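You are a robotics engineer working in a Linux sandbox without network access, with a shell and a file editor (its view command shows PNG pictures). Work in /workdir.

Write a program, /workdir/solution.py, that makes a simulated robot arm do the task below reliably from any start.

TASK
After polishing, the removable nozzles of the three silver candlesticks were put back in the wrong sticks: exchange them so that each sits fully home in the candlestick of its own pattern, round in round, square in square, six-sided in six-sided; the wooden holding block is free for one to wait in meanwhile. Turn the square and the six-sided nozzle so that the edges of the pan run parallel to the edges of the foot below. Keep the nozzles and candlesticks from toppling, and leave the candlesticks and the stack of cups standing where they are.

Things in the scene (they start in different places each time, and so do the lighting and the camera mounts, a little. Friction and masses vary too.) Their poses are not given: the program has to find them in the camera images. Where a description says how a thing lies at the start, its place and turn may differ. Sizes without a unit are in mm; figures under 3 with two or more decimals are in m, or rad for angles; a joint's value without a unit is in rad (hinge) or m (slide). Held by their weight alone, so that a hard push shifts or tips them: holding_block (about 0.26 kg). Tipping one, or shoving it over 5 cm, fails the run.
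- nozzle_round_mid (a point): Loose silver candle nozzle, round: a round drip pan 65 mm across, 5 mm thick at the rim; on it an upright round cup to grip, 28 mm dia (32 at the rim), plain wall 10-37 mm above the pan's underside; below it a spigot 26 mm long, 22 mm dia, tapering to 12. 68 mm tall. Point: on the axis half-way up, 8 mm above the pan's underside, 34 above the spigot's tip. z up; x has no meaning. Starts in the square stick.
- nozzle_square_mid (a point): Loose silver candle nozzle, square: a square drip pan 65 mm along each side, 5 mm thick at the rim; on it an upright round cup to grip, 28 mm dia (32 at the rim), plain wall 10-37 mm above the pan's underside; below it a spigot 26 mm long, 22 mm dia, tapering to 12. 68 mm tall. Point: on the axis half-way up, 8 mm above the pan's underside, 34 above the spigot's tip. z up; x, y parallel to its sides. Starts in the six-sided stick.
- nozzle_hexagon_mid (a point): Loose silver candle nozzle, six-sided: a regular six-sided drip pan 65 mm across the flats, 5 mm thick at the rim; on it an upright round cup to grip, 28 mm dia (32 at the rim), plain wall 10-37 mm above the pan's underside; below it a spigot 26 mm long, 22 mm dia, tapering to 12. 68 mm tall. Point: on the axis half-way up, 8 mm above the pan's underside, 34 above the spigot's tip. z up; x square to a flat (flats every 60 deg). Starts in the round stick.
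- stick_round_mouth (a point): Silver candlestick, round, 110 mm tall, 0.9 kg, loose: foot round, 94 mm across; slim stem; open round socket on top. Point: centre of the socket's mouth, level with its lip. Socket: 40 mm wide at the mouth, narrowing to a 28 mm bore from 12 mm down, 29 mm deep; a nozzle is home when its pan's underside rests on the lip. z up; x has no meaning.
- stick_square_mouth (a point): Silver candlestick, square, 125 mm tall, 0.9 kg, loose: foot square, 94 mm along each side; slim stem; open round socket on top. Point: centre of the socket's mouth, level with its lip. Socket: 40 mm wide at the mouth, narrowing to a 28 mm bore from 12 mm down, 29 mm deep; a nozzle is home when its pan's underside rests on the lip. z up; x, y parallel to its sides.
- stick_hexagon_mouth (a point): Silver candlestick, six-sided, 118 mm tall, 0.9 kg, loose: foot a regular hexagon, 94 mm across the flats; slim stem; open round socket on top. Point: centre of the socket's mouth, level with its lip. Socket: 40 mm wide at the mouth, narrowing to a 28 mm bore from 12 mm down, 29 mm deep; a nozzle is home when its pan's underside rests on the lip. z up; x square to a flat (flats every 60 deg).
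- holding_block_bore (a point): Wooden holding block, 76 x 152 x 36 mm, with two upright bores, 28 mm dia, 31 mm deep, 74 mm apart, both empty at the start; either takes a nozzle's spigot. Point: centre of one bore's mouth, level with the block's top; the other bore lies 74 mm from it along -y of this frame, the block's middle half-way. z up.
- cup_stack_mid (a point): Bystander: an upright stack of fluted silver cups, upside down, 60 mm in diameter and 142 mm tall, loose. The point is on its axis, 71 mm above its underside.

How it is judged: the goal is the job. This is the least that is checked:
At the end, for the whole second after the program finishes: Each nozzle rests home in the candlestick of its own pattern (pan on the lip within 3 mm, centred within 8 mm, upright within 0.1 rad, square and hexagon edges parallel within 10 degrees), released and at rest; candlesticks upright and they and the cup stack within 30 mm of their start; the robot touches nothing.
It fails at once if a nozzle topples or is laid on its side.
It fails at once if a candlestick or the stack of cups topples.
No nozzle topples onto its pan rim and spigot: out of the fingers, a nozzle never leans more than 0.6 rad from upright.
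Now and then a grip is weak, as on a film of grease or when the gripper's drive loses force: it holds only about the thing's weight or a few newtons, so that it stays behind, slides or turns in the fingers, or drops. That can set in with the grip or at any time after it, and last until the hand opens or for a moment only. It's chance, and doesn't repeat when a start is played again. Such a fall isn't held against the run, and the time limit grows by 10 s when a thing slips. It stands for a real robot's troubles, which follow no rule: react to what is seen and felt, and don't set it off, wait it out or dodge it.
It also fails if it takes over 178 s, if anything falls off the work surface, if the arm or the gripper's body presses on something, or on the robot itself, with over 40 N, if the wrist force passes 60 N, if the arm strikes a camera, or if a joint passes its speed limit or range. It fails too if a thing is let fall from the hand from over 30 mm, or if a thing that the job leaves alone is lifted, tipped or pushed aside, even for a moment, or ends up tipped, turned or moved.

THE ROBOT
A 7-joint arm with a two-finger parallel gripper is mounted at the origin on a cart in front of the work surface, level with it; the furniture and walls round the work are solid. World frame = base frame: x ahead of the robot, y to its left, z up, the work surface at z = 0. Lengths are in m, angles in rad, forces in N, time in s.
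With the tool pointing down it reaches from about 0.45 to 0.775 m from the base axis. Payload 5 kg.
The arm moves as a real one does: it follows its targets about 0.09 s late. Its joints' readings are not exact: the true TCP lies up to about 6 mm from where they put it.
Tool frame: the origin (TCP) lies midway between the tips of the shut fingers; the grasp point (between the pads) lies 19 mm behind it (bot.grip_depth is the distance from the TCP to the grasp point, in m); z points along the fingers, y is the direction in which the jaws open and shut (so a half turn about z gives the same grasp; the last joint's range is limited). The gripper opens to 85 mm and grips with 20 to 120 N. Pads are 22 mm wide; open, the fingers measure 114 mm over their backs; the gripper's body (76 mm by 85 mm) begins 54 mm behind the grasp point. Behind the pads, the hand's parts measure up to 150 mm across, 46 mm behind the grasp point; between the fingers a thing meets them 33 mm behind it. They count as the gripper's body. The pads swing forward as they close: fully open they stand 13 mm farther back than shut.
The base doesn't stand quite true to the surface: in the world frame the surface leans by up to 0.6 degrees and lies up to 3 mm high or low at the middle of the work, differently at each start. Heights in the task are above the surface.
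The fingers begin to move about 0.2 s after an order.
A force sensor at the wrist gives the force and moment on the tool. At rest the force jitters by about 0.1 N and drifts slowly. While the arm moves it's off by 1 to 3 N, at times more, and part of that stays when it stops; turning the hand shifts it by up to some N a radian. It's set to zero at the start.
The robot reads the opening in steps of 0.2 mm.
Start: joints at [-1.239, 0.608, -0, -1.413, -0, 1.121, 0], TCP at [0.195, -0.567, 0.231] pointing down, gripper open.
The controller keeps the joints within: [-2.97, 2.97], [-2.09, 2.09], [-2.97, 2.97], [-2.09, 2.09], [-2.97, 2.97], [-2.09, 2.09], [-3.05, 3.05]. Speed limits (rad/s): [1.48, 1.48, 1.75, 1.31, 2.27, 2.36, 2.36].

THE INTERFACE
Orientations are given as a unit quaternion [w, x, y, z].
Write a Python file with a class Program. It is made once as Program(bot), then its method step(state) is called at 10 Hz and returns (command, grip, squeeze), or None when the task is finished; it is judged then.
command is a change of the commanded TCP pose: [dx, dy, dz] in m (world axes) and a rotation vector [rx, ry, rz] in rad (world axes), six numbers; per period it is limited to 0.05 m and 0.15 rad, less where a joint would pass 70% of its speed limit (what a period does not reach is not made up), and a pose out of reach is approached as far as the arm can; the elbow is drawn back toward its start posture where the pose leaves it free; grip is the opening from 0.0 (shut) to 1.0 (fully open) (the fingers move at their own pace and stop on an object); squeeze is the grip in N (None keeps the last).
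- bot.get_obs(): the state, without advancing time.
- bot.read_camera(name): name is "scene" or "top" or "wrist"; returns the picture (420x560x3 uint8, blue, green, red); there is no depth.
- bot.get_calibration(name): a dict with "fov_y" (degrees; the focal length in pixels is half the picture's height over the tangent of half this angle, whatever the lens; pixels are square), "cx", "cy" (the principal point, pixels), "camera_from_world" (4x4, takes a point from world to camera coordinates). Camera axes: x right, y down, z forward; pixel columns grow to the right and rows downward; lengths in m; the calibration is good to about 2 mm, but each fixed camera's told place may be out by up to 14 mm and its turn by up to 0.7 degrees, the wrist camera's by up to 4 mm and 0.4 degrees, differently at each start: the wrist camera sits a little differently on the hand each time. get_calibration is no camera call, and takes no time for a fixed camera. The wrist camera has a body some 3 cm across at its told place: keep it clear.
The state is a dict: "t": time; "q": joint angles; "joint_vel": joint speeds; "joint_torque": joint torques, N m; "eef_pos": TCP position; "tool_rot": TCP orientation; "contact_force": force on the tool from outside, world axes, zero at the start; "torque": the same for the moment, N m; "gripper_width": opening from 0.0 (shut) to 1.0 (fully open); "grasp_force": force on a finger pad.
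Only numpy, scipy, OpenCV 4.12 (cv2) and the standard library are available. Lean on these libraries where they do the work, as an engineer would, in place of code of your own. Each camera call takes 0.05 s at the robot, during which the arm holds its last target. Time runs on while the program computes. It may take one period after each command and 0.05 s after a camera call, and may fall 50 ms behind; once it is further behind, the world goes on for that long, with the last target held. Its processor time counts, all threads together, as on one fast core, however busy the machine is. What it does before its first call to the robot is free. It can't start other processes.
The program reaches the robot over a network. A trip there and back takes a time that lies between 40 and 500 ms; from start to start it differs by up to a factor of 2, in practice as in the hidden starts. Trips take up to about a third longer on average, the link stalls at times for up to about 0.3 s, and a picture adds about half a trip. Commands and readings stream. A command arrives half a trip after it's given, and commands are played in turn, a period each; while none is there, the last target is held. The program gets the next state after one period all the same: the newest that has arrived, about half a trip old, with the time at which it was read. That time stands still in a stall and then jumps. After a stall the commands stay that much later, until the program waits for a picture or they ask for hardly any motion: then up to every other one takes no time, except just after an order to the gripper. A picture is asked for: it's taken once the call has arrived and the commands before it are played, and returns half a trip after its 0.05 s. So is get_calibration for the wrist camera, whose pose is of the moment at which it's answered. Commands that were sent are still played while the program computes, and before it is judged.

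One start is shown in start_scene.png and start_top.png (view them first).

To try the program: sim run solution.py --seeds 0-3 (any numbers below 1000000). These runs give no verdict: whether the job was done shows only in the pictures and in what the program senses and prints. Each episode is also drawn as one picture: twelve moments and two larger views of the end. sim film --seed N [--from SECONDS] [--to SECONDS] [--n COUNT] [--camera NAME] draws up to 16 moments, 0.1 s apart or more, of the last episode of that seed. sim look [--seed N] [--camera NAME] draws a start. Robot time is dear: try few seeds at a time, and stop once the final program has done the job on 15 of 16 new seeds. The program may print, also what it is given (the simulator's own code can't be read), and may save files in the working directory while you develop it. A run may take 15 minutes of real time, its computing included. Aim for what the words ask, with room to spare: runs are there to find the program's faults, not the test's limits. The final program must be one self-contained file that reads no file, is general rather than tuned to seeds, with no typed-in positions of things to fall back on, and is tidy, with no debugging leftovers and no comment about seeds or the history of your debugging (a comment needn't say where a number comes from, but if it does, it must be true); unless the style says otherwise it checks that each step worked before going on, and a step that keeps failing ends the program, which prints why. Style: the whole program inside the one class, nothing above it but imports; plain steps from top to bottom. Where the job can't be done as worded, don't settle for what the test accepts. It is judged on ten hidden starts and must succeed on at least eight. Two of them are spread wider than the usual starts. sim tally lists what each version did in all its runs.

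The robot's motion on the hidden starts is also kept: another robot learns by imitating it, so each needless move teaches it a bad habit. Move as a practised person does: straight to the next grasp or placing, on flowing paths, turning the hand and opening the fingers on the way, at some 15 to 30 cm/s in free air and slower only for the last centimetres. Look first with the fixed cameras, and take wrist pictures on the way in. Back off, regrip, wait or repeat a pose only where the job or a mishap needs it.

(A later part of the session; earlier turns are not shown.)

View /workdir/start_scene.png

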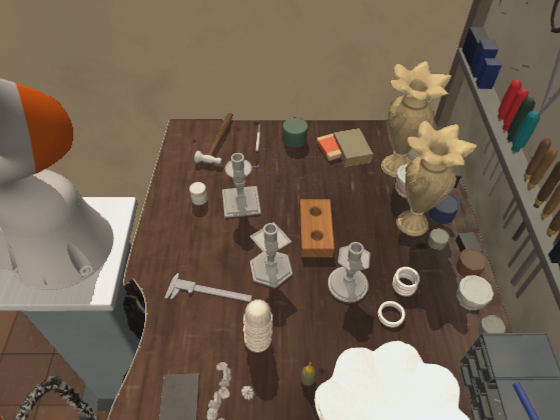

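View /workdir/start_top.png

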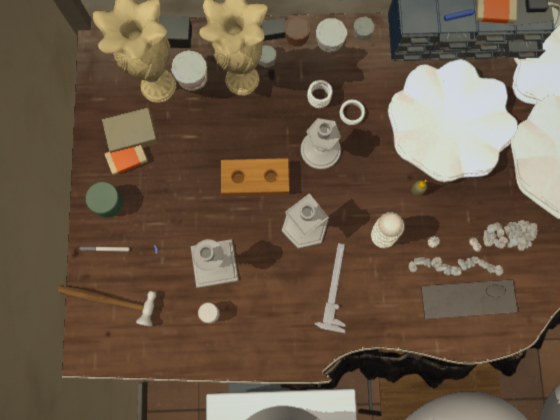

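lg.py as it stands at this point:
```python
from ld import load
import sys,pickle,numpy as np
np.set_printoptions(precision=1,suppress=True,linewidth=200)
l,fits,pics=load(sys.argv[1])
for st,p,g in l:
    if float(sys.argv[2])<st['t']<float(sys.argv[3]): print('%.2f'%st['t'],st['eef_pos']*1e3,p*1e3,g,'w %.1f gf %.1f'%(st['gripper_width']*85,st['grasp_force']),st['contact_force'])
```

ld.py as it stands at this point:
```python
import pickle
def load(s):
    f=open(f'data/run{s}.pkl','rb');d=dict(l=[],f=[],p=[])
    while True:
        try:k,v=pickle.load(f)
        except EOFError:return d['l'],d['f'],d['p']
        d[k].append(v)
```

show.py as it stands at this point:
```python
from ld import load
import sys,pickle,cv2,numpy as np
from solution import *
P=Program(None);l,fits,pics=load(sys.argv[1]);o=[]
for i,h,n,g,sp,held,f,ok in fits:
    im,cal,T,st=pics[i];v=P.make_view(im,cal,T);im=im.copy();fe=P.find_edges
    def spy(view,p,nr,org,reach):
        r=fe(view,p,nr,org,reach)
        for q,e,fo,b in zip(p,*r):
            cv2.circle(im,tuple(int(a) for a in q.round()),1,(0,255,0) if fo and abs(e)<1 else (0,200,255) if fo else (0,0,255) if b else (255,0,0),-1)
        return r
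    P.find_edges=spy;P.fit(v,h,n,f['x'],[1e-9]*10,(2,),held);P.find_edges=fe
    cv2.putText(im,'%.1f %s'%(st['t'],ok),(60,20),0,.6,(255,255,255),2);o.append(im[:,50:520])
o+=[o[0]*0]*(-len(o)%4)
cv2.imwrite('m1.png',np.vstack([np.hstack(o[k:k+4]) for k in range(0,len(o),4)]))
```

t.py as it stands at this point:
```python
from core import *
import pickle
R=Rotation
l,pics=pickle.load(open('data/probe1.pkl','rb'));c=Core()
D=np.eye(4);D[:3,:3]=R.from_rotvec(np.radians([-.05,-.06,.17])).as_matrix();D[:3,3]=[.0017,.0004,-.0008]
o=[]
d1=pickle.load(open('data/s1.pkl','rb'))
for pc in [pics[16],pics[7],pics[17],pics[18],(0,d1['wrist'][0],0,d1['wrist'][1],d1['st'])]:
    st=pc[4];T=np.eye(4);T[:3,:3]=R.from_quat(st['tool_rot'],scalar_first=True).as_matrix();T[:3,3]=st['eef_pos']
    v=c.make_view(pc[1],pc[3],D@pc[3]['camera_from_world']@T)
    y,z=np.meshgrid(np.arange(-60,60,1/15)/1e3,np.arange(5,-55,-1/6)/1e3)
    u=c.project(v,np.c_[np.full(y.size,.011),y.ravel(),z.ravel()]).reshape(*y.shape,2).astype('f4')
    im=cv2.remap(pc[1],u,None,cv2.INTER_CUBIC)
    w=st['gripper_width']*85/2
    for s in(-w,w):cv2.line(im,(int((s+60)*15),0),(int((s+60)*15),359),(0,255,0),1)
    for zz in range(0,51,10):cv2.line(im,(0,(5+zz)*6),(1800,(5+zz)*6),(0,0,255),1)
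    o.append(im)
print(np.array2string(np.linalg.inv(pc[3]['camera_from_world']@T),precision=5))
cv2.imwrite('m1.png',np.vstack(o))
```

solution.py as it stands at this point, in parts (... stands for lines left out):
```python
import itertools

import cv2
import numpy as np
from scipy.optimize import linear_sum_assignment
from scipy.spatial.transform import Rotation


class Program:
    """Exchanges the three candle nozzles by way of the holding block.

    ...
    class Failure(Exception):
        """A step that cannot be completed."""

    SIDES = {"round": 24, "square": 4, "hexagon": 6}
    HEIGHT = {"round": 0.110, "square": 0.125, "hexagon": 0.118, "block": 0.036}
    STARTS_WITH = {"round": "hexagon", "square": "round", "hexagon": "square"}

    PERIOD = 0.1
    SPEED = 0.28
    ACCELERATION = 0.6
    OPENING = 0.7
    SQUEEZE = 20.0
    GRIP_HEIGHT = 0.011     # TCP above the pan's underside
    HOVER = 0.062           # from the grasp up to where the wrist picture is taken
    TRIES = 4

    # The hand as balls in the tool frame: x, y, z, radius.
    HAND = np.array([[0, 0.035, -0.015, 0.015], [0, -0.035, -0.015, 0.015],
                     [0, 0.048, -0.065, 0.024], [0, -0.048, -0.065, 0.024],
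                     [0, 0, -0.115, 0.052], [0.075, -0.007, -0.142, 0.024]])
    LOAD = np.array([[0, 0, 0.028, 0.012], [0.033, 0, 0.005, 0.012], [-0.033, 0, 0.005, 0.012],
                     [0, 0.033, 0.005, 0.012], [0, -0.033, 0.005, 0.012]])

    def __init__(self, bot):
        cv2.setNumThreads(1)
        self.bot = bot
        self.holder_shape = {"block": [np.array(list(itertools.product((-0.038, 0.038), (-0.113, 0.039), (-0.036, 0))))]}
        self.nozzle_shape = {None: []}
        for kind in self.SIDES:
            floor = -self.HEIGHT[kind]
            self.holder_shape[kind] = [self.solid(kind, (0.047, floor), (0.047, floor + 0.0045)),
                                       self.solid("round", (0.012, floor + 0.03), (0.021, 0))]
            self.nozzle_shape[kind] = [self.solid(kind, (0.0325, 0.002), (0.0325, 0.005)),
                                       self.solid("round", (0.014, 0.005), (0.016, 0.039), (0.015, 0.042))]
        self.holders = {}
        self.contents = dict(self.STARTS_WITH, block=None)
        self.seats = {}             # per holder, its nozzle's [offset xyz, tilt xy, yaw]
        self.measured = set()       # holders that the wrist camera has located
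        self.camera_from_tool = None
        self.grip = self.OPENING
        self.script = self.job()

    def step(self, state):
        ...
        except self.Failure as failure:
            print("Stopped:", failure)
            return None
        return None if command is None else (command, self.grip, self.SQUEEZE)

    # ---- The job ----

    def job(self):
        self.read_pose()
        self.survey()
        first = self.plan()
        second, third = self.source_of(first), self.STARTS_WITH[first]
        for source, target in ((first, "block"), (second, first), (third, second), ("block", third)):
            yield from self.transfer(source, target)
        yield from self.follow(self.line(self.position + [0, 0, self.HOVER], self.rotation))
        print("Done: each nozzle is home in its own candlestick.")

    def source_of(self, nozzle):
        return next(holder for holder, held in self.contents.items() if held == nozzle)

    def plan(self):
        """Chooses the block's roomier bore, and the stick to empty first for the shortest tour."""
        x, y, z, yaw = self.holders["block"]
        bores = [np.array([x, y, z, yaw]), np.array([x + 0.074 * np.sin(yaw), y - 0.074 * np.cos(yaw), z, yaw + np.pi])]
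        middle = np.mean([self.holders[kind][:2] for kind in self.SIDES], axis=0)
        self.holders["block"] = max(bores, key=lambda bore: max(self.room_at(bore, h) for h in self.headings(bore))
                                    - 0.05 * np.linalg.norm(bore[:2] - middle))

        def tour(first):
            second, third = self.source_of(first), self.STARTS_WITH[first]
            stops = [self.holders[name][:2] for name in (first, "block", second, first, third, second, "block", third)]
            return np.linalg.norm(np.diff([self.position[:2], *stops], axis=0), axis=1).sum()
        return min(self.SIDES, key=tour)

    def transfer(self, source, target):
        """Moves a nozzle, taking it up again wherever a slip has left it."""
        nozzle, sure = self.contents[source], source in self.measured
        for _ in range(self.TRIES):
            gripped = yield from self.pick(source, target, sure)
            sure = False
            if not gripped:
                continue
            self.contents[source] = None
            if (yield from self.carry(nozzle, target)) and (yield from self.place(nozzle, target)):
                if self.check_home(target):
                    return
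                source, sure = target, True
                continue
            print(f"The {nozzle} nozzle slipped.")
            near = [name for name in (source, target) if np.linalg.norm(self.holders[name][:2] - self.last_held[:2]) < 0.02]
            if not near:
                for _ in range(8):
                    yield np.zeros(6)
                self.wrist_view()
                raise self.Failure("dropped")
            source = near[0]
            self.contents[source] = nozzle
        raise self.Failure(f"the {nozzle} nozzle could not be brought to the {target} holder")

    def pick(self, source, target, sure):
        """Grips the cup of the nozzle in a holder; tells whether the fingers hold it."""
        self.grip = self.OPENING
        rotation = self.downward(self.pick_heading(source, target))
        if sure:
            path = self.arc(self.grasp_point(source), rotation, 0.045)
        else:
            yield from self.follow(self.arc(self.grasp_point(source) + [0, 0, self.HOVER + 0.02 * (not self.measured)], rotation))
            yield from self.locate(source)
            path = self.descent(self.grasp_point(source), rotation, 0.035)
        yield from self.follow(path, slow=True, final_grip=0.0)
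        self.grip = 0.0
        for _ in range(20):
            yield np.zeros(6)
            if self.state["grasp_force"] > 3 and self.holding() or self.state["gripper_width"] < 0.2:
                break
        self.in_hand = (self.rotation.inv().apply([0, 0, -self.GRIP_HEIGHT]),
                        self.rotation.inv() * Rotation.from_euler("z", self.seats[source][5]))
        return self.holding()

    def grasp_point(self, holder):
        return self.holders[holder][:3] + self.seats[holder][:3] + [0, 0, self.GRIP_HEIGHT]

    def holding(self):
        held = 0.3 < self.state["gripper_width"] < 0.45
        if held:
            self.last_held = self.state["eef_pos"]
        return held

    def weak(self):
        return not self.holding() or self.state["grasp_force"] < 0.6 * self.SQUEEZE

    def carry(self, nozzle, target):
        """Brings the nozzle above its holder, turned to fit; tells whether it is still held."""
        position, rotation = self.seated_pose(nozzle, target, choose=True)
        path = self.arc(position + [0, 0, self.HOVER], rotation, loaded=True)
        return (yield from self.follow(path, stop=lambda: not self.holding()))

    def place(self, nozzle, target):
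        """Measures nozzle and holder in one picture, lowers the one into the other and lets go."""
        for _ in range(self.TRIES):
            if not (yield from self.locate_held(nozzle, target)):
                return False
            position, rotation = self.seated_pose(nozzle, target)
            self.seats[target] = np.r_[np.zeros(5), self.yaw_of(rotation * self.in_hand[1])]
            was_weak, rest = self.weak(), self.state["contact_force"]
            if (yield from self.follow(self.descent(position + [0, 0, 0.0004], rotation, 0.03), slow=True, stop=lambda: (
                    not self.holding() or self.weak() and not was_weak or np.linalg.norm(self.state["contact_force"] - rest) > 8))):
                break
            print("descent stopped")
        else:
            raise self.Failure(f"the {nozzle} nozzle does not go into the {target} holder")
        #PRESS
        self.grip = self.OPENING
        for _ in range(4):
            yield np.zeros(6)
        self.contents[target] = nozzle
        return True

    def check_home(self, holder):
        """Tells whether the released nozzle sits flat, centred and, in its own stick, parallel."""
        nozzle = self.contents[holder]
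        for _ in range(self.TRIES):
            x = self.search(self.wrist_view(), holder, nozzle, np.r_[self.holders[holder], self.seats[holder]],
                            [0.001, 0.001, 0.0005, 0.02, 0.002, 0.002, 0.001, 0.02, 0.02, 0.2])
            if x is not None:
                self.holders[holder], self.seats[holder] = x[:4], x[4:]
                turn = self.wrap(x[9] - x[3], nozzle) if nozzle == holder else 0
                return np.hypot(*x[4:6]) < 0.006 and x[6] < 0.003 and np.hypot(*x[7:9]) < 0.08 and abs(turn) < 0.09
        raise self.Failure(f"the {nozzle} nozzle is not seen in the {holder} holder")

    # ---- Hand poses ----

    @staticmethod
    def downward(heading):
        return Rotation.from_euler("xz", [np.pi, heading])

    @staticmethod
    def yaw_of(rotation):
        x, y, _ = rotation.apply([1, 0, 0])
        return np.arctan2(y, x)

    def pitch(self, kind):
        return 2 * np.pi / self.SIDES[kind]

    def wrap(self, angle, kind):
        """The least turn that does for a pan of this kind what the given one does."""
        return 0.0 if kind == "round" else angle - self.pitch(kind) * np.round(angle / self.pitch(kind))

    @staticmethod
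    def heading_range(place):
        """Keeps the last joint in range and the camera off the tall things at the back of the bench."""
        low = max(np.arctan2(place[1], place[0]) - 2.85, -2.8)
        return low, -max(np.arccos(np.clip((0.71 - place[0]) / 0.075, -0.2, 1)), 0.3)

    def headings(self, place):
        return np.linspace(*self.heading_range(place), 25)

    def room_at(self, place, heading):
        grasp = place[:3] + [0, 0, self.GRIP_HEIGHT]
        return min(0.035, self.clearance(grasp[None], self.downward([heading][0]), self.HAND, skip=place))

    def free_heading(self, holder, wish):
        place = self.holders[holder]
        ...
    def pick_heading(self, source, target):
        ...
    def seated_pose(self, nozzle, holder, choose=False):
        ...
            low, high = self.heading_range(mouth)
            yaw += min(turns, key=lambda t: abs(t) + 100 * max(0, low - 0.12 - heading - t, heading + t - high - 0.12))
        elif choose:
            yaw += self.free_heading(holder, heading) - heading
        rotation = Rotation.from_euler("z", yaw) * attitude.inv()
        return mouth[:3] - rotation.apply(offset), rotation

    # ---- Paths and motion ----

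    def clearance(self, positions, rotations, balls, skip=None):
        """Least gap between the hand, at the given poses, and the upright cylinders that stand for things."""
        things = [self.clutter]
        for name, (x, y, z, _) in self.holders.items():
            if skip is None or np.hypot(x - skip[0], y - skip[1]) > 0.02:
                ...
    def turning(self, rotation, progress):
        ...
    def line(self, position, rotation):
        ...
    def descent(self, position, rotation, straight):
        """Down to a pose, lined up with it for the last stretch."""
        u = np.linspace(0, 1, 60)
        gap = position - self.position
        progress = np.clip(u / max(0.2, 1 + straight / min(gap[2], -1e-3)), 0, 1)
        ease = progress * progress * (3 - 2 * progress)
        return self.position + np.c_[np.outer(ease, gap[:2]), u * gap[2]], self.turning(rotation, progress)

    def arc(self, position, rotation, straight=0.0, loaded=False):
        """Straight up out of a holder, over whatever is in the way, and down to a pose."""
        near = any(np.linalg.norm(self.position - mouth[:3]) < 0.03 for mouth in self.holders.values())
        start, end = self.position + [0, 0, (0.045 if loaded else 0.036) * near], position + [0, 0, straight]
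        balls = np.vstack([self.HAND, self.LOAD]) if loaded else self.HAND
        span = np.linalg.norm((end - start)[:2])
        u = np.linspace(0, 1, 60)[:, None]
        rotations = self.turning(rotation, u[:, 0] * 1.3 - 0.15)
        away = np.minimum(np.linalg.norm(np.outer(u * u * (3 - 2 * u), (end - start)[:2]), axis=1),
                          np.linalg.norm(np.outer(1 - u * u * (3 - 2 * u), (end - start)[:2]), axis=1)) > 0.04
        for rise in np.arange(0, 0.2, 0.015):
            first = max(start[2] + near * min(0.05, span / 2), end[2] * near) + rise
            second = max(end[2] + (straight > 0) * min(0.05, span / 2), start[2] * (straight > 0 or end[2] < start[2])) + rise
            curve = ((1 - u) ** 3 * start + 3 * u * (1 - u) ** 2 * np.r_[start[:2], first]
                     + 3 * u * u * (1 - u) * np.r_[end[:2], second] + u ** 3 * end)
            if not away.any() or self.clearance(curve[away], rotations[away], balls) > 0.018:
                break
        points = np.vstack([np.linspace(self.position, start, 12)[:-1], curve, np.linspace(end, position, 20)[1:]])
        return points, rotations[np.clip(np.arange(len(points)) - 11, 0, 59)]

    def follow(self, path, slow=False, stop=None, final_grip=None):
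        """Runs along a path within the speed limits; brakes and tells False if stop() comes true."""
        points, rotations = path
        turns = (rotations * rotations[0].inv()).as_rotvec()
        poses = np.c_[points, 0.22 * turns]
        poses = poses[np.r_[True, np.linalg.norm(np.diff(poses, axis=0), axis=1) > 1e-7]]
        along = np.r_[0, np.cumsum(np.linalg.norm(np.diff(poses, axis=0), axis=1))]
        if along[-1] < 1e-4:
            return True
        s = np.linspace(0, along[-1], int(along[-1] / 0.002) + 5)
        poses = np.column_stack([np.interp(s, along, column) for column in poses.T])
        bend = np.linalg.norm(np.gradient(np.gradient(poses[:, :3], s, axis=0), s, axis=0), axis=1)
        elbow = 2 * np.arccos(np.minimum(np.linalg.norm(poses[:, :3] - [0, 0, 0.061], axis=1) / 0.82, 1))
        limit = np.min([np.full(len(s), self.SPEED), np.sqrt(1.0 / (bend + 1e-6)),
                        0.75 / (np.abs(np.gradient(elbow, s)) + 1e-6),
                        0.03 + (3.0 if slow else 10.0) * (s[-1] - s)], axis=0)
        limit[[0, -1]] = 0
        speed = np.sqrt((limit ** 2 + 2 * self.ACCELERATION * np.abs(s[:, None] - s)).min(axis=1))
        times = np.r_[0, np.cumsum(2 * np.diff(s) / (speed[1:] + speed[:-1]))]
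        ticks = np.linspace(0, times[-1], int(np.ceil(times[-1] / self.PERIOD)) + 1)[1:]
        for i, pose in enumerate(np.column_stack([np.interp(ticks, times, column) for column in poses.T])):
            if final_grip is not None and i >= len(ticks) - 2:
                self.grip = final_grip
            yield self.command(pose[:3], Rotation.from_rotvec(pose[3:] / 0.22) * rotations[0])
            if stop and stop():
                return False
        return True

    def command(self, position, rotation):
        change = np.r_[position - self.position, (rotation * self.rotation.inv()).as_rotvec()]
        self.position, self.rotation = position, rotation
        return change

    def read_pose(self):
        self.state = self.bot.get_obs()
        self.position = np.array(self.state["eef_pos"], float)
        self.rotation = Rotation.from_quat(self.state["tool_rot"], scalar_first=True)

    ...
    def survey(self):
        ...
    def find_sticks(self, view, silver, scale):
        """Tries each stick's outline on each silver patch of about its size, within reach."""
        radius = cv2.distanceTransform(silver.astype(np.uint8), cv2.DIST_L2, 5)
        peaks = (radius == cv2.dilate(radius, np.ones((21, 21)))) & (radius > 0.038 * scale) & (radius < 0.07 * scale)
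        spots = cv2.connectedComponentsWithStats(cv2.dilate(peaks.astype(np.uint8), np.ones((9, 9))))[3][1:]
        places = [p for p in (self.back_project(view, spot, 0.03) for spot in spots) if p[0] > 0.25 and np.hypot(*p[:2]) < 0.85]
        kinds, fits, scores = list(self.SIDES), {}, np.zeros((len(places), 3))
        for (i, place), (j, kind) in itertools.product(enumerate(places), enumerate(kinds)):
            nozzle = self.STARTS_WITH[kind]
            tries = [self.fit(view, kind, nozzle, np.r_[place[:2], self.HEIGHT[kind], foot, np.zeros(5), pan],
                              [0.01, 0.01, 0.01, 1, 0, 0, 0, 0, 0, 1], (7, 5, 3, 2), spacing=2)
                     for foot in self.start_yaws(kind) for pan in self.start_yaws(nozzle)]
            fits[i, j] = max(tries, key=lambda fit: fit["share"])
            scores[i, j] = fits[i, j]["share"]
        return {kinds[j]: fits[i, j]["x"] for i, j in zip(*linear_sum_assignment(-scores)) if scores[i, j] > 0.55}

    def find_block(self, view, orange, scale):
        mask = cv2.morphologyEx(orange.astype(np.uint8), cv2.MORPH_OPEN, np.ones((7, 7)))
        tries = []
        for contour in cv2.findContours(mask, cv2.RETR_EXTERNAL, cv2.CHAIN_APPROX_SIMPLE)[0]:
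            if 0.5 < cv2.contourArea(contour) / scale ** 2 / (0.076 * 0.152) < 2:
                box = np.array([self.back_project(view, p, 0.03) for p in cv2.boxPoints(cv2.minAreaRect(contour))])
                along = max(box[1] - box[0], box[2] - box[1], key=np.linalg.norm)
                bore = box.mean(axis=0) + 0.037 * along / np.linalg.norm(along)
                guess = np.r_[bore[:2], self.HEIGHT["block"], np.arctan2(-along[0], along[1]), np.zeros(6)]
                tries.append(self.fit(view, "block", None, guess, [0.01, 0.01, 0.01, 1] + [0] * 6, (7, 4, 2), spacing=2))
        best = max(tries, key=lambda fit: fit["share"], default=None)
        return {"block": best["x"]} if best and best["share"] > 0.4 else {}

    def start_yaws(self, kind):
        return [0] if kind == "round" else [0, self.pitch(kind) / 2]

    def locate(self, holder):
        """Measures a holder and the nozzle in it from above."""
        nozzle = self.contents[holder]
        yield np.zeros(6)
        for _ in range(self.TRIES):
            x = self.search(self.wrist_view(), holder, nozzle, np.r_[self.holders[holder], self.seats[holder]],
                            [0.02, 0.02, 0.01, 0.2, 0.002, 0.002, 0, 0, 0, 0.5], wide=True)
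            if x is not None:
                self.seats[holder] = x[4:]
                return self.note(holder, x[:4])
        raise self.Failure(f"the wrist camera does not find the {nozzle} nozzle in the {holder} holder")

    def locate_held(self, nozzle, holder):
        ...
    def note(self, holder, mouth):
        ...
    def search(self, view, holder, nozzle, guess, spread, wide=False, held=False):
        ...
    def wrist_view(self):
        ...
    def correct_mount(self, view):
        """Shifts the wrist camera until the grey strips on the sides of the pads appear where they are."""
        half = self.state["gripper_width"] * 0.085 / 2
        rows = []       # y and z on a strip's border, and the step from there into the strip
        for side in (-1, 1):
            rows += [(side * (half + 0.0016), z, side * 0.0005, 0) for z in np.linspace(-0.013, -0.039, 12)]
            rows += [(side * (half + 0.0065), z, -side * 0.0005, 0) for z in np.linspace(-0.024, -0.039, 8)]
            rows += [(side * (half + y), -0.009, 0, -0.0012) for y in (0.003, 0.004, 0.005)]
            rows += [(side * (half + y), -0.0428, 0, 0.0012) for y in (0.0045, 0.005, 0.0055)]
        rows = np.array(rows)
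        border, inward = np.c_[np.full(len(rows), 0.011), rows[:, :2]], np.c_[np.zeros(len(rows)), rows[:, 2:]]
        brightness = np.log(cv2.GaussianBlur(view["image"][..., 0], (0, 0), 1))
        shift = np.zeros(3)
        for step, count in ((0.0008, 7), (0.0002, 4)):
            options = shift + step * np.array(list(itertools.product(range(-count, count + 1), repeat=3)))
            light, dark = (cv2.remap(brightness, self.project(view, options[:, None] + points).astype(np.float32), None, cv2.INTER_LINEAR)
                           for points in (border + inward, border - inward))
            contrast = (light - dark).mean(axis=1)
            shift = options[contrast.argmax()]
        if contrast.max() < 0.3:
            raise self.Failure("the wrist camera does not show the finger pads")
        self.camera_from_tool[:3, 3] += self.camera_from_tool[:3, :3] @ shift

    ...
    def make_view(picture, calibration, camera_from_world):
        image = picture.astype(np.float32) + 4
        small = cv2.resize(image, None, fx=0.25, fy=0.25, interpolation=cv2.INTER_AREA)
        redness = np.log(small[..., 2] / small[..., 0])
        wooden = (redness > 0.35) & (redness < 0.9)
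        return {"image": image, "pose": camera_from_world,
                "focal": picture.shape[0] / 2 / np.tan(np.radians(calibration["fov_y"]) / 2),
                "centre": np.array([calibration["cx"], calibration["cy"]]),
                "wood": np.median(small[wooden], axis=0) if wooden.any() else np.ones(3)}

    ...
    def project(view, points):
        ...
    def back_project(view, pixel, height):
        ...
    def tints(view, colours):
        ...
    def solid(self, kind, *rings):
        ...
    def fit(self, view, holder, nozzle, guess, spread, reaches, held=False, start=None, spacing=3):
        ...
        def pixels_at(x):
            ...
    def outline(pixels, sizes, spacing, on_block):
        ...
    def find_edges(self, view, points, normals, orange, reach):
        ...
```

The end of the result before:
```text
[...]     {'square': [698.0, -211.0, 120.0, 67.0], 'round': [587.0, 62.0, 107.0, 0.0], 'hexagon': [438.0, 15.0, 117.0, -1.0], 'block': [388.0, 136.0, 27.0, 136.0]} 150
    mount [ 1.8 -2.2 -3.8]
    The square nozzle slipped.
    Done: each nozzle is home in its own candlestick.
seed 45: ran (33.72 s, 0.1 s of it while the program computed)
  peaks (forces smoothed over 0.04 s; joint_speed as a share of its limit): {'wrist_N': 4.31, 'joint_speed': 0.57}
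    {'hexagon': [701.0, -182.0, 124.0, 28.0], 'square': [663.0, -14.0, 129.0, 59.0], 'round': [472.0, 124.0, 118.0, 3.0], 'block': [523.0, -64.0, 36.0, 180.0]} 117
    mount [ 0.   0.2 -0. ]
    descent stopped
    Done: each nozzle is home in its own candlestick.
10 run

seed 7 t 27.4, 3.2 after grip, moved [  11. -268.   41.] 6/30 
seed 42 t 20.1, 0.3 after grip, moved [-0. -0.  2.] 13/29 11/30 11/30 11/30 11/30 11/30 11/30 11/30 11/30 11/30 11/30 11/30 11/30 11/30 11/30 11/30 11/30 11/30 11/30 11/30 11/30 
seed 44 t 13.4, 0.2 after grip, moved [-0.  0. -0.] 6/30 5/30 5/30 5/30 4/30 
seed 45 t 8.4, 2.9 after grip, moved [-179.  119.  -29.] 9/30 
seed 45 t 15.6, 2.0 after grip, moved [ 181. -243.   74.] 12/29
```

```bash
cd /workdir; grep -A9 "^seed 39:" last.txt | cut -c1-200; grep -A16 "^seed 37:" last.txt| cut -c1-200;  python3 lg.py 39 6.8 9; python3 - <<'E'
from ld import load
import numpy as np
for s in (36,37):
  l,_,_=load(s)
  print([ (round(st['t'],1),st['contact_force'].round()) for st,p,g in l if np.linalg.norm(st['contact_force'])>7])
E
python3 show.py 39; sim film --seed 39 --from 7.5 --to 8.3 --n 8 --camera wrist
```

```text
seed 39: stopped at 8.28 s: the force at the wrist passed 60 N (8.28 s, 0.14 s of it while the program computed)
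  peaks (forces smoothed over 0.04 s; joint_speed as a share of its limit): {'wrist_N': 74.25, 'joint_speed': 0.53}
  printed:
    DUMP data/r1799225311481838.pkl
    {'square': [581.0, 170.0, 125.0, -36.0], 'hexagon': [565.0, -301.0, 120.0, -17.0], 'round': [528.0, -56.0, 111.0, -1.0], 'block': [378.0, 109.0, 33.0, 171.0]} 127
    mount [ 3.4  2.2 -1. ]
      2.9 hexagon square  seat n1   8ms pur 0.99 sup  77 h  -35 d [-7.2  5.   0.3 -0.2 -0.4 -1.   0.   0.   0.   1.1] seat [-0.4 -1.   0.   0.   0. ] turn 0.0
      7.5 block   square  held n1  12ms pur 0.96 sup 153 h  -35 d [ 2.2 -2.8  0.9 -0.3  0.2  0.7 -0.8  0.8  0.5 -0.1] 
    descent stopped
seed 40: ran (33.77 s, 0.12 s of it while the program computed)
seed 37: ran (32.38 s, 0.12 s of it while the program computed)
  peaks (forces smoothed over 0.04 s; joint_speed as a share of its limit): {'wrist_N': 42.54, 'joint_speed': 0.55}
  printed:
    DUMP data/r1799225311749417.pkl
    {'hexagon': [709.0, -82.0, 123.0, 47.0], 'square': [494.0, 193.0, 131.0, 29.0], 'round': [431.0, 25.0, 115.0, -1.0], 'block': [587.0, -49.0, 33.0, 164.0]} 101
    mount [ 0.8 -0.6  0.8]
      3.8 hexagon square  seat n1   4ms pur 0.99 sup  75 h  -89 d [-11.1  -8.   -1.9  -0.7   0.6   1.1   0.    0.    0.   -0.2] seat [0.6 1.1 0.  0.  0. ] turn 0.0
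      7.5 block   square  held n1  12ms pur 0.97 sup 158 h  -53 d [-2.1  1.8 -3.4 -0.8 -1.2  0.6 -2.2  0.3  0.  -0.1] 
      9.1 block   square  seat n1  12ms pur 0.96 sup 172 h  -53 d [ 0.1  0.5  0.4  0.  -0.2 -0.3 -0.1 -0.1 -0.  -0.1] seat [-0.2 -0.3 -0.1 -0.1 -0. ] turn 0.0
     11.2 round   hexagon seat n1   8ms pur 0.98 sup  77 h  -99 d [-0.   2.7 -3.2 -1.   0.5  0.7  0.   0.   0.  -0.7] seat [0.5 0.7 0.  0.  0. ] turn 0.0
     15.0 hexagon hexagon held n1   8ms pur 0.97 sup  89 h  -85 d [ 0.3 -0.1 -0.3 -0.1 -0.1  0.5 -1.  -0.2  0.   0.2] 
     16.6 hexagon hexagon seat n1  12ms pur 0.98 sup 102 h  -86 d [ 0.2  0.4 -0.7  0.  -0.3 -0.4 -0.4 -0.4  0.2  0. ] seat [-0.3 -0.4 -0.4 -0.4  0.2] turn 0.0
     18.9 square  round   seat n1   8ms pur 0.98 sup  66 h  -86 d [ 1.5  1.6 -4.6 -0.6  0.5  1.4  0.   0.   0.   1. ] seat [0.5 1.4 0.  0.  0. ] turn 0.0
     22.1 round   round   held n1  12ms pur 0.97 sup  85 h  -86 d [ 0.4 -0.8 -0.3  0.2 -0.3  0.6 -0.4  0.4  0.2  3.8] 
     23.7 round   round   seat n1   8ms pur 0.96 sup  92 h  -86 d [ 0.5  0.6 -0.4 -0.1 -0.3 -0.8 -0.1 -0.4  0.1 -0.6] seat [-0.3 -0.8 -0.1 -0.4  0.1] turn 0.0
     28.6 square  square  held n1  12ms pur 0.99 sup 108 h  -97 d [-0.3  0.4 -0.2  0.  -0.6 -0.1  0.3  0.3  0.3  0.3] 
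     30.2 square  square  seat n1   8ms pur 0.96 sup 112 h  -98 d [ 0.7  0.2 -0.2 -0.  -0.7 -0.3 -0.2  0.1 -0.1  0. ] seat [-0.7 -0.3 -0.2  0.1 -0.1] turn 0.0
6.85 [394.2  72.4 148. ] [371.  113.4 114.4] 0.0 w 28.8 gf 19.8 [-1.4  1.4 -0.8]
6.95 [390.2  93.  139.2] [370.9 113.8 111.4] 0.0 w 28.8 gf 19.8 [-0.6  1.4 -1.1]
7.05 [387.3 107.3 129.9] [370.9 113.8 111.4] 0.0 w 28.8 gf 19.8 [-0.1  1.1 -1.4]
7.15 [386.1 114.7 121.4] [385.6 117.3 111.4] 0.0 w 28.8 gf 19.8 [-0.2  1.  -1.4]
7.57 [386.  117.5 114.3] [382.6 115.7 103.6] 0.0 w 28.8 gf 19.8 [-0.3  0.4 -0.7]
7.67 [386.  117.5 114.3] [375.9 112.1  91.9] 0.0 w 28.8 gf 19.8 [-0.2  0.4 -0.1]
7.77 [386.3 117.5 112.6] [372.8 110.4  79.6] 0.0 w 28.8 gf 19.8 [0.  0.7 0.5]
7.87 [387.1 117.3 107.1] [372.8 110.4  69.8] 0.0 w 28.8 gf 19.8 [-0.3  0.5 -0. ]
7.97 [388.6 116.5  97.8] [372.8 110.4  62.6] 0.0 w 28.8 gf 19.8 [-0.  -0.1 -0.6]
8.07 [389.9 115.9  86.3] [372.8 110.4  57.2] 0.0 w 28.8 gf 19.8 [-0.6 -0.5 -1. ]
8.17 [390.4 115.8  75.7] [372.8 110.4  57.2] 0.0 w 28.8 gf 21.9 [-5.9 -2.6 36.6]
[(8.7, array([-3.,  1., 17.])), (20.0, array([-3.,  0.,  7.])), (26.5, array([-2.,  0.,  7.]))]
[(23.1, array([-6.,  1., 30.])), (23.2, array([-8., -0., 33.])), (23.3, array([-8., -0., 42.]))]
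picture: /workdir/pics/part_6_39.png
```

```bash
cd /workdir; for s in $(seq 48 199); do f=$(sim look --seed $s --camera top | awk '{print $2}'); mv $f tops/$s.png; done; cat > t.py <<'E'
import pickle,cv2,numpy as np
from solution import Program
np.set_printoptions(precision=3,suppress=True,linewidth=150)
from ld import load
k=pickle.load(open('data/s1.pkl','rb'))['top'][1]
class B:
    def get_calibration(s,n):return k
    def read_camera(s,n):return s.im
b=B();S=[];Bl=[]
for s in range(200):
    b.im=cv2.imread(f'tops/{s}.png');p=Program(b)
    try:p.survey()
    except Exception as e:print(s,e);continue
    S+=[[*p.holders[n][:2],s] for n in p.SIDES];x,y,z,a=p.holders['block'];o=np.array([[x,y],[x+.074*np.sin(a),y-.074*np.cos(a)]]);r=np.hypot(*o.T);Bl.append([r.min(),r.max(),o[:,0].min(),s])
S=np.array(S);Bl=np.array(Bl);r=np.hypot(S[:,0],S[:,1])
print(np.percentile(r,[0,1,5,95,99,100]));print(S[np.argsort(-S[:,0])[:12]]);print(np.percentile(Bl[:,:3],[0,1,5,95,100],axis=0))
im=np.full((600,700,3),255,'u1')
for x,y,s in S:cv2.circle(im,(int(350-y*1e3),int(900-x*1e3)),2,(0,0,0),-1)
cv2.imwrite('m1.png',im)
E
python3 t.py; sim film --seed 42 --from 7 --to 9 --n 2 --camera scene;  sim film --seed 42 --from 7 --to 9 --n 2 --camera top
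```

View /workdir/m1.png

```text
[0.37  0.392 0.408 0.677 0.697 0.708]
[[  0.702   0.052  77.   ]
 [  0.696   0.028   6.   ]
 [  0.695   0.058  92.   ]
 [  0.693  -0.06   23.   ]
 [  0.69    0.015  90.   ]
 [  0.689   0.148 199.   ]
 [  0.689  -0.023 165.   ]
 [  0.688   0.09  132.   ]
 [  0.685   0.057 189.   ]
 [  0.685   0.18  128.   ]
 [  0.684   0.072 171.   ]
 [  0.683  -0.157 145.   ]]
[[0.353 0.377 0.339]
 [0.364 0.388 0.351]
 [0.388 0.413 0.371]
 [0.668 0.688 0.658]
 [0.694 0.748 0.684]]
picture: /workdir/pics/part_7_42.png
picture: /workdir/pics/part_8_42.png
```

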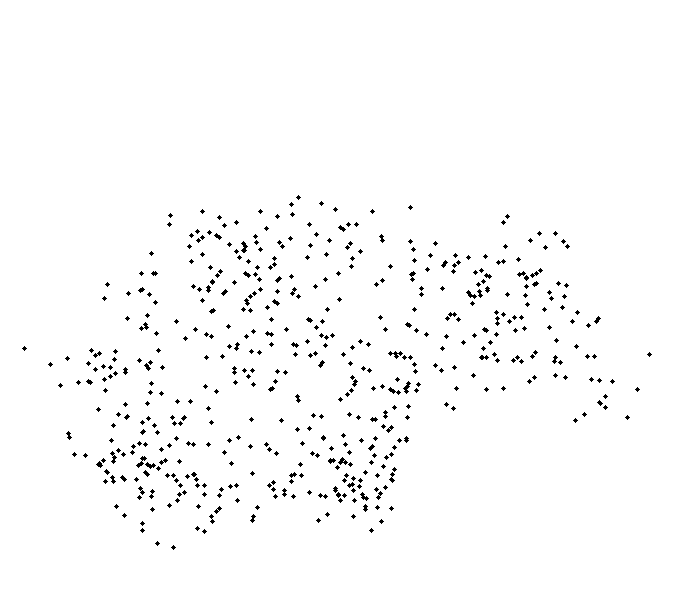

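```bash
cd /workdir; python3 - <<'E'
s=open('solution.py').read()
def rep(a,b,n=1):
    global s
    assert s.count(a)>=1,a
    s=s.replace(a,b)
a=s.index("    PERIOD = 0.1");b=s.index("    def __init__")
s=s[:a]+'''    PERIOD = 0.1
    SPEED = 0.28
    ACCELERATION = 0.6
    OPENING = 0.7
    SQUEEZE = 20.0          # light, so that a nozzle that lands early slides in the pads
    GRIP_HEIGHT = 0.011     # of the TCP above the pan's underside
    HIGH_PAUSE = 0.062      # above the grasp, for pictures of a holder known only roughly
    LOW_PAUSE = 0.035       # above the seat, for pictures of a holder already measured
    TRIES = 5

    # With the tool pointing down, the TCP's distance from this point fixes the elbow's angle.
    REACH_CENTRE = np.array([0, 0, 0.061])
    NEAREST, STRETCHED = 0.412, 0.82
    WRIST_LENGTH = 0.3

    # The hand, and a nozzle in it, as balls in the tool frame: x, y, z, radius.
    HAND = np.array([[0, 0.035, -0.015, 0.015], [0, 0.04, -0.04, 0.018], [0, 0.048, -0.065, 0.024],
                     [0, -0.035, -0.015, 0.015], [0, -0.04, -0.04, 0.018], [0, -0.048, -0.065, 0.024],
                     [0, 0, -0.115, 0.052], [0.075, -0.007, -0.142, 0.024]])
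    LOAD = np.array([[0, 0, 0.035, 0.012], [0.033, 0, 0.01, 0.012], [-0.033, 0, 0.01, 0.012],
                     [0, 0.033, 0.01, 0.012], [0, -0.033, 0.01, 0.012]])

'''+s[b:]
a=s.index("    def job(");b=s.index("    # ---- Hand poses")
s=s[:a]+'''    def job(self):
        self.read_pose()
        self.survey()
        self.choose_bore()
        moves = min(map(self.moves_from, self.SIDES), key=self.tour_length)
        for source, target in moves:
            yield from self.transfer(source, target)
        yield from self.follow(self.line(self.grasp_point(target) + [0, 0, self.HIGH_PAUSE], self.rotation))
        print("Done: each nozzle is home in its own candlestick.")

    def choose_bore(self):
        """Takes the block's bore that is within reach and leaves the hand the most room."""
        x, y, z, yaw = mouth = self.holders["block"]
        other = np.array([x + 0.074 * np.sin(yaw), y - 0.074 * np.cos(yaw), z, yaw + np.pi])
        middle = np.mean([self.holders[kind][:2] for kind in self.SIDES], axis=0)

        def merit(bore):
            room = max(self.room_at(bore, heading) for heading in self.headings(bore))
            too_near = max(0, self.NEAREST + 0.03 - np.hypot(*bore[:2]))
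            return min(room, 0.04) - too_near - 0.05 * np.linalg.norm(bore[:2] - middle)
        self.holders["block"] = max(mouth, other, key=merit)

    def moves_from(self, first):
        """The four moves that begin by parking the nozzle of the given stick."""
        third = self.STARTS_WITH[first]
        second = self.STARTS_WITH[third]
        return [(first, "block"), (second, first), (third, second), ("block", third)]

    def tour_length(self, moves):
        stops = [self.position[:2]] + [self.holders[name][:2] for move in moves for name in move]
        return np.linalg.norm(np.diff(stops, axis=0), axis=1).sum()

    def transfer(self, source, target):
        """Moves a nozzle, taking it up again from where a slip has left it."""
        nozzle, seen = self.contents[source], source in self.measured
        for attempt in itertools.count():
            if not seen:
                yield from self.look_from_above(source, target)
            if source == target and self.is_home(target):
                return
            if attempt == self.TRIES:
                raise self.Failure(f"the {nozzle} nozzle could not be set home in the {target} holder")
            seen = False
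            if not (yield from self.pick(source, target)):
                continue
            self.contents[source] = None
            if (yield from self.carry(nozzle, target)) and (yield from self.lower(nozzle, target)):
                yield from self.release(nozzle, target)
                source, seen = target, True
            else:
                print(f"The {nozzle} nozzle slipped out of the fingers.")
                source = self.landing_place(nozzle, (source, target))
            self.contents[source] = nozzle

    def look_from_above(self, source, target):
        """Opens the hand on the way to a nozzle, and measures it and its holder from above."""
        self.grip = self.OPENING
        above = self.grasp_point(source) + [0, 0, self.HIGH_PAUSE + (0 if self.measured else 0.02)]
        yield from self.follow(self.arc(above, self.pick_rotation(source, target)))
        yield np.zeros(6)
        self.measure_seated(source, self.contents[source], [0.02, 0.02, 0.01, 0.2, 0.002, 0.002, 0, 0, 0, 0.5], wide=True)

    def pick(self, source, target):
        """Grips the cup of the nozzle in a holder; tells whether the fingers hold it."""
        grasp, rotation = self.grasp_point(source), self.pick_rotation(source, target)
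        if np.linalg.norm((grasp - self.position)[:2]) < 0.05:
            path = self.descent(grasp, rotation, 0.035)
        else:
            path = self.arc(grasp, rotation, 0.04)
        yield from self.follow(path, slow=True, closing=True)
        self.grip = 0.0
        for _ in range(20):
            width = self.state["gripper_width"]
            yield np.zeros(6)
            if self.state["gripper_width"] < 0.45 and (self.state["grasp_force"] > 2 or width < 0.45):
                break
        self.in_hand = (self.rotation.inv().apply([0, 0, -self.GRIP_HEIGHT]),
                        self.rotation.inv() * Rotation.from_euler("z", self.seats[source][5]))
        return self.holding()

    def carry(self, nozzle, target):
        """Brings the nozzle above its holder, turned to fit; tells whether it is still held."""
        position, rotation = self.seated_pose(nozzle, target)
        height, straight = (self.LOW_PAUSE, 0.012) if target in self.measured else (self.HIGH_PAUSE, 0)
        path = self.arc(position + [0, 0, height], rotation, straight, loaded=True)
        return (yield from self.follow(path, stop=lambda: not self.holding()))

    def lower(self, nozzle, target):
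        """Lowers the nozzle onto its seat; tells whether it is still held.

        A grip that slackens or an early touch means that it has moved in the fingers: the hand
        then stops and measures it afresh.
        """
        for _ in range(self.TRIES):
            yield np.zeros(6)
            if not self.measure_held(nozzle, target):
                return False
            position, rotation = self.seated_pose(nozzle, target)
            self.seats[target] = np.r_[np.zeros(5), self.yaw_of(rotation * self.in_hand[1])]
            gap = self.position - position
            if np.hypot(*gap[:2]) > 0.004 and gap[2] < 0.03:
                yield from self.follow(self.line(self.position + [0, 0, self.LOW_PAUSE + 0.01 - gap[2]], self.rotation))
            firm, rest = self.firm(), self.state["contact_force"]

            def disturbed():
                return not self.holding() or firm > self.firm() or np.linalg.norm(self.state["contact_force"] - rest) > 8
            path = self.descent(position + [0, 0, 0.0004], rotation, 0.028)
            if (yield from self.follow(path, slow=True, stop=disturbed if gap[2] > 0.002 else None)):
                return True
        raise self.Failure(f"the {nozzle} nozzle does not go into the {target} holder")

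    def release(self, nozzle, target):
        """Lets go, and measures how the nozzle has settled."""
        self.grip = self.OPENING
        for _ in range(3):
            yield np.zeros(6)
        self.measure_seated(target, nozzle, [0.001, 0.001, 0.0005, 0.02, 0.002, 0.002, 0.002, 0.02, 0.02, 0.2])
        for _ in range(20):
            if self.state["gripper_width"] > 0.5:
                return
            yield np.zeros(6)
        raise self.Failure("the fingers do not open")

    def is_home(self, holder):
        """Tells whether the nozzle sits down, centred, upright and, in its own stick, parallel."""
        x, y, z, *tilt, yaw = self.seats[holder]
        turn = self.wrap(yaw - self.holders[holder][3], holder) if self.contents[holder] == holder else 0
        return np.hypot(x, y) < 0.005 and z < 0.0025 and np.hypot(*tilt) < 0.07 and abs(turn) < 0.07

    def landing_place(self, nozzle, holders):
        """The holder above which the nozzle was last felt in the fingers."""
        for name in holders:
            if np.linalg.norm((self.holders[name][:3] - self.last_held)[:2]) < 0.04:
                return name
        raise self.Failure(f"the {nozzle} nozzle fell between the holders")

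    def holding(self):
        held = 0.3 < self.state["gripper_width"] < 0.45
        if held:
            self.last_held = self.state["eef_pos"]
        return held

    def firm(self):
        return self.state["grasp_force"] > 0.75 * self.SQUEEZE

'''+s[b:]
a=s.index("    def room_at(");b=s.index("    # ---- Paths and motion")
s=s[:a]+'''    def grasp_point(self, holder):
        return self.holders[holder][:3] + self.seats[holder][:3] + [0, 0, self.GRIP_HEIGHT]

    def room_at(self, mouth, heading):
        return self.clearance(mouth[None, :3] + [0, 0, self.GRIP_HEIGHT], self.downward(heading), self.HAND, skip=mouth)

    def free_heading(self, holder, wish):
        """The heading nearest the wished one that keeps the hand clear of the neighbours."""
        mouth = self.holders[holder]
        options = np.r_[np.clip(wish, *self.heading_range(mouth)), self.headings(mouth)]
        return max(options, key=lambda heading: min(self.room_at(mouth, heading), 0.02) - 0.003 * abs(heading - wish))

    def lean(self, holder):
        """The slight tilt that lets the hand reach a holder too near the base for an upright one."""
        grasp = self.holders[holder][:3] + [0, 0, self.GRIP_HEIGHT]
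        angle = max(0, self.NEAREST - np.linalg.norm(grasp - self.REACH_CENTRE)) / self.WRIST_LENGTH
        return Rotation.from_rotvec(angle * np.array([-grasp[1], grasp[0], 0]) / np.hypot(*grasp[:2]))

    def pick_rotation(self, source, target):
        """Near the present heading, yet leaving the last joint room for the turn that follows."""
        nozzle, wish = self.contents[source], self.yaw_of(self.rotation)
        turn = self.wrap(self.holders[target][3] - self.seats[source][5], nozzle) if nozzle == target else 0
        low, high = self.heading_range(self.holders[target])
        return self.lean(source) * self.downward(self.free_heading(source, np.clip(wish + turn, low, high) - turn))

    def seated_pose(self, nozzle, holder):
        """The hand's pose with the held nozzle home in the holder."""
        offset, attitude = self.in_hand
        mouth, heading = self.holders[holder], self.yaw_of(self.rotation)
        yaw, turn = self.yaw_of(self.rotation * attitude), 0
        if nozzle == holder != "round":
            low, high = self.heading_range(mouth)
            turns = self.wrap(mouth[3] - yaw, nozzle) + self.pitch(nozzle) * np.array([0, -1, 1])
            turn = min(turns, key=lambda t: abs(t) + 100 * max(0, low - 0.15 - heading - t, heading + t - high - 0.15))
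        elif np.linalg.norm((mouth[:3] - self.position)[:2]) > 0.05:
            turn = self.free_heading(holder, heading) - heading
        lean = self.lean(holder)
        rotation = lean * Rotation.from_euler("z", yaw + turn) * attitude.inv()
        return mouth[:3] + [0, 0, 0.04 * lean.magnitude()] - rotation.apply(offset), rotation

'''+s[b:]
a=s.index("    def arc(");b=s.index("    def command(")
s=s[:a]+'''    def arc(self, position, rotation, straight=0.0, loaded=False):
        """Straight up out of a holder, over whatever is in the way, and to a pose, the last stretch straight down."""
        leaving = any(np.linalg.norm(self.position - mouth[:3]) < 0.04 for mouth in self.holders.values())
        start = self.position + [0, 0, (0.042 if loaded else 0.036) * leaving]
        end = position + [0, 0, straight]
        balls = np.vstack([self.HAND, self.LOAD]) if loaded else self.HAND
        u = np.linspace(0, 1, 60)
        rotations = self.turning(rotation, 1.3 * u - 0.15)
        span, ease = np.linalg.norm((end - start)[:2]), u * u * (3 - 2 * u)
        between = np.minimum(ease, 1 - ease) * span > 0.04
        bow = min(0.04, span / 3)
        heights = [max(start[2] + bow, end[2]) if leaving else start[2], max(end[2] + bow * (straight > 0), start[2])]
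        for rise in np.arange(0, 0.15, 0.015):
            handles = np.array([start, [*start[:2], heights[0] + rise], [*end[:2], heights[1] + rise], end])
            curve = BPoly(handles[:, None], [0, 1])(u)
            nearest = np.sqrt(np.maximum((self.NEAREST + 0.005) ** 2 - (curve[:, 2] - self.REACH_CENTRE[2]) ** 2, 0))
            nearest = np.minimum(nearest, min(np.hypot(*start[:2]), np.hypot(*end[:2])))
            curve[:, :2] *= np.maximum(nearest / np.hypot(*curve[:, :2].T), 1)[:, None]
            if not between.any() or self.clearance(curve[between], rotations[between], balls) > 0.018:
                break
        return np.vstack([self.position, curve, position]), rotations[np.r_[0, 0:len(u), -1]]

    def follow(self, path, slow=False, closing=False, stop=None):
        """Runs along a path within the speed limits; gives up and tells False if stop() comes true.

        A slow path ends gently; on a closing one the fingers get their order so as to start on arrival.
        """
        points, rotations = path
        lever = 0.22    # metres of path that a radian of turn counts for
        poses = np.c_[points, lever * (rotations * rotations[0].inv()).as_rotvec()]
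        along = np.r_[0, np.cumsum(np.linalg.norm(np.diff(poses, axis=0), axis=1) + 1e-9)]
        if along[-1] < 1e-4:
            return True
        s = np.linspace(0, along[-1], int(along[-1] / 0.002) + 5)
        poses = interp1d(along, poses, axis=0)(s)
        bend = np.linalg.norm(np.gradient(np.gradient(poses[:, :3], s, axis=0), s, axis=0), axis=1)
        elbow = 2 * np.arccos(np.minimum(np.linalg.norm(poses[:, :3] - self.REACH_CENTRE, axis=1) / self.STRETCHED, 1))
        limit = np.min([np.full(len(s), self.SPEED), np.sqrt(1.0 / (bend + 1e-6)),
                        0.8 / (np.abs(np.gradient(elbow, s)) + 1e-6),
                        0.03 + (3.0 if slow else 10.0) * (s[-1] - s)], axis=0)
        limit[[0, -1]] = 0
        speed = np.sqrt((limit ** 2 + 2 * self.ACCELERATION * np.abs(s[:, None] - s)).min(axis=1))
        times = np.r_[0, np.cumsum(2 * np.diff(s) / (speed[1:] + speed[:-1]))]
        ticks = np.linspace(0, times[-1], int(np.ceil(times[-1] / self.PERIOD)) + 1)[1:]
        for left, pose in zip(range(len(ticks), 0, -1), interp1d(times, poses, axis=0)(ticks)):
            if closing and left <= 2:
                self.grip = 0.0
            yield self.command(pose[:3], Rotation.from_rotvec(pose[3:] / lever) * rotations[0])
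            if stop and stop():
                return False
        return True

'''+s[b:]
a=s.index("    def locate(");b=s.index("    def note(")
s=s[:a]+'''    def measure_seated(self, holder, nozzle, spread, wide=False):
        """Measures a holder and the nozzle in it with the wrist camera."""
        for _ in range(self.TRIES):
            x = self.search(self.wrist_view(), holder, nozzle, np.r_[self.holders[holder], self.seats[holder]], spread, wide)
            if x is not None:
                self.seats[holder] = x[4:]
                self.note(holder, x[:4])
                return
        raise self.Failure(f"the wrist camera does not find the {nozzle} nozzle in the {holder} holder")

    def measure_held(self, nozzle, holder):
        """Measures the nozzle in the fingers and the holder below it; tells False if the hand is empty."""
        rough = holder not in self.measured
        spread = [0.01, 0.01, 0.005, 0.1] if rough else [0.002, 0.002, 0.0004, 0.03]
        gripped, slid = [0.002, 0.002, 0.004, 0.02, 0.02, 0.2], [0.005, 0.005, 0.01, 0.15, 0.15, 0.3]
        for _ in range(self.TRIES):
            view = self.wrist_view()
            if not self.holding():
                return False
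            for slide, play in ((0, gripped), (0.008, slid), (0.02, slid)):
                guess = np.r_[self.holders[holder], self.position + self.rotation.apply(self.in_hand[0] + [0, 0, slide]),
                              (self.rotation * self.in_hand[1]).as_euler("zyx")[::-1]]
                x = self.search(view, holder, nozzle, guess, spread + play, wide=rough, held=True)
                if x is not None:
                    self.in_hand = (self.rotation.inv().apply(x[4:7] - self.position),
                                    self.rotation.inv() * Rotation.from_euler("zyx", x[:6:-1]))
                    self.note(holder, x[:4])
                    return self.holding()
        raise self.Failure(f"the wrist camera does not find the held {nozzle} nozzle above the {holder} holder")

'''+s[b:]
rep("from scipy.optimize","from scipy.interpolate import BPoly, interp1d\nfrom scipy.optimize")
rep("[0.01, 0.01, 0.01, 1, 0, 0, 0, 0, 0, 1]","[0.01, 0.01, 0, 1, 0, 0, 0, 0, 0, 1]")
rep("[0.01, 0.01, 0.01, 1] + [0] * 6","[0.01, 0.01, 0, 1] + [0] * 6")
rep("((0.0008, 7), (0.0002, 4))","((0.0008, 9), (0.0002, 4))")
rep('''        self.seats = {}             # per holder, its nozzle's [offset xyz, tilt xy, yaw]
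''','''        self.seats = {}             # per holder, its nozzle's [offset xyz, tilt xy, yaw]
        self.clutter = None         # other bulky things, as upright cylinders [x, y, top, radius]
        self.in_hand = None         # the held nozzle's place and attitude in the tool frame
        self.last_held = None       # where the TCP was when the nozzle was last felt
''')
rep("        self.camera_from_tool = None\n","        self.lens = self.camera_from_tool = None\n        self.state = self.position = self.rotation = None\n")
rep('''        redness = np.log(small[..., 2] / small[..., 0])
        wooden = (redness > 0.35) & (redness < 0.9)
''','''        redness, yellowness = np.log(small[..., 2] / small[..., 0]), np.log(small[..., 1] / small[..., 0])
        wooden = (redness > 0.35) & (redness < 0.9)
        if wooden.any():    # the block is as red as this but yellower than the bench
            wooden &= yellowness < np.percentile(yellowness[wooden], 25) + 0.12
''')
open('solution.py','w').write(s)
E
cat > off.py <<'E'
from ld import load
import sys,time,numpy as np
from solution import Program
np.set_printoptions(precision=1,suppress=True,linewidth=200)
P=Program(None);rng=np.random.default_rng(0);U=np.array([1e3,1e3,1e3,57.3,1e3,1e3,1e3,57.3,57.3,57.3]);res={}
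for s in sys.argv[1:]:
    l,fits,pics=load(s)
    for i,h,n,g,sp,held,f,ok in fits:
        v=P.make_view(*pics[i][:3]);ref=P.fit(v,h,n,g,sp,(3,2,2),held,f['x']);x0=ref['x']
        kind=('held' if held else 'above' if sp[0]>.01 else 'rel')+(' block' if h=='block' else '')
        for k in range(4):
            d=np.zeros(10);sp2=list(sp);wide=False
            if kind=='above':d[:2]=rng.uniform(-.028,.028,2);d[2]=rng.uniform(-.008,.008);d[3]=rng.normal()*.04;d[9]=rng.uniform(-.8,.8);wide=True
            elif held:
                if h=='block':d[:2]=rng.uniform(-.011,.011,2);d[2]=rng.uniform(-.004,.004);wide=True
                d[6]=rng.uniform(0,.012);d[9]=rng.normal()*.15;sp2[4:]=[0.002, 0.002, 0.004, 0.02, 0.02, 0.2]
            else:d[4:6]=rng.uniform(-.003,.003,2);d[9]=rng.normal()*.15
            t=time.process_time();x=P.search(v,h,n,x0+d,sp2,wide,held);t=time.process_time()-t
            if x is None:e=None
            else:
                e=x-x0;e[9]=P.wrap(e[9],n);e[3]*=h!='round';e*=U
            bad=e is None or np.abs(e[[0,1,2,4,5,6]]).max()>1 or np.abs(e[[3,7,8,9]]).max()>1.5
            if bad:print(s,i,kind,n,'pur %.2f'%ref['purity'],d*U,e)
            res.setdefault(kind,[]).append((bad,t*1e3,ref['purity']*100,ref['support']))
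for k,r in res.items():r=np.array(r);print(k,len(r),'bad',r[:,0].sum(),'ms',np.percentile(r[:,1],[50,90,100]),'pur',np.percentile(r[:,2],[0,10,50]),'sup',r[:,3].min())
E
OMP_NUM_THREADS=1 python3 off.py 7 $(seq 36 45)
```

```text
7 3 held block hexagon pur 0.99 [-2.6 10.9  3.8  0.   0.   0.   8.2  0.   0.   1.9] [-0.7 11.1  0.  -0.   0.1 -0.1  0.1 -0.3 -0.6 -0.1]
36 6 held square pur 0.99 [  0.    0.    0.    0.    0.    0.    5.9   0.    0.  -10.8] [-0.   0.  -0.2 -0.  -0.  -0.2  0.4 -1.6 -0.   0.1]
37 3 held block square pur 0.96 [ -7.4   8.4   2.3   0.    0.    0.    6.7   0.    0.  -13. ] [-8.3  2.5 -0.1 -0.1 -0.   0.   0.   0.1  0.  -0. ]
40 9 held square pur 0.95 [0.  0.  0.  0.  0.  0.  7.1 0.  0.  4.9] [-0.   0.  -0.2  0.  -0.1  0.3  0.9 -1.  -2.8  0.3]
40 9 held square pur 0.95 [0.  0.  0.  0.  0.  0.  7.3 0.  0.  1.8] [-0.   0.  -0.2  0.  -0.   0.4  1.1 -0.9 -3.1  0.3]
41 2 above square pur 1.00 [ 17.9  22.1  -4.4  -1.4   0.    0.    0.    0.    0.  -29.3] [ 0.2  0.  -1.7  0.1  0.1  0.4  0.   0.   0.   0.2]
42 3 held block square pur 0.91 [ -9.4   4.    2.4   0.    0.    0.    7.7   0.    0.  -10. ] [-0.  -0.   0.  -0.  -0.   0.1  0.9  1.6  0.2 -0.1]
42 3 held block square pur 0.91 [  1.3 -10.5   0.5   0.    0.    0.   10.3   0.    0.   -6.6] [-0.  -0.   0.   0.   0.   0.1  0.9  1.7  0.2 -0.1]
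42 3 held block square pur 0.91 [-2.6 -7.4 -1.   0.   0.   0.   0.2  0.   0.   7.7] [-0.  -0.   0.   0.   0.   0.1  0.9  1.7  0.2 -0. ]
42 3 held block square pur 0.91 [-0.1 -1.4  0.8  0.   0.   0.  10.2  0.   0.  -0.8] [-0.  -0.   0.   0.   0.   0.1  0.9  1.6  0.2 -0. ]
42 9 held round pur 0.96 [ 0.   0.   0.   0.   0.   0.  10.2  0.   0.  -7.8] None
42 9 held round pur 0.96 [ 0.   0.   0.   0.   0.   0.  10.3  0.   0.   6.8] None
45 4 held block square pur 0.98 [ 1.1  2.6  2.5  0.   0.   0.   7.   0.   0.  -7.5] [ 0.  -0.2  1.1 -0.  -0.   0.   0.   0.   0.   0. ]
45 4 held block square pur 0.98 [ 5.8 -2.5 -3.6  0.   0.   0.   7.9  0.   0.  -1.9] [ 0.1  0.3 -2.2 -0.2 -0.   0.   0.   0.   0.   0. ]
above 128 bad 1.0 ms [ 17.6  43.6 346.2] pur [97.8 98.4 99. ] sup 58.19681434572217
held block 48 bad 8.0 ms [ 19.9  32.3 168.4] pur [91.1 92.7 96.4] sup 113.08400539941533
rel block 40 bad 0.0 ms [12.3 14.  14.5] pur [91.2 92.  95.5] sup 134.94832341315242
held 124 bad 5.0 ms [ 8.6 22.8 29.7] pur [93.  95.  96.5] sup 53.56626289234528
rel 120 bad 0.0 ms [ 8.5  9.6 26.1] pur [94.  94.7 96.1] sup 59.44627580910269
```

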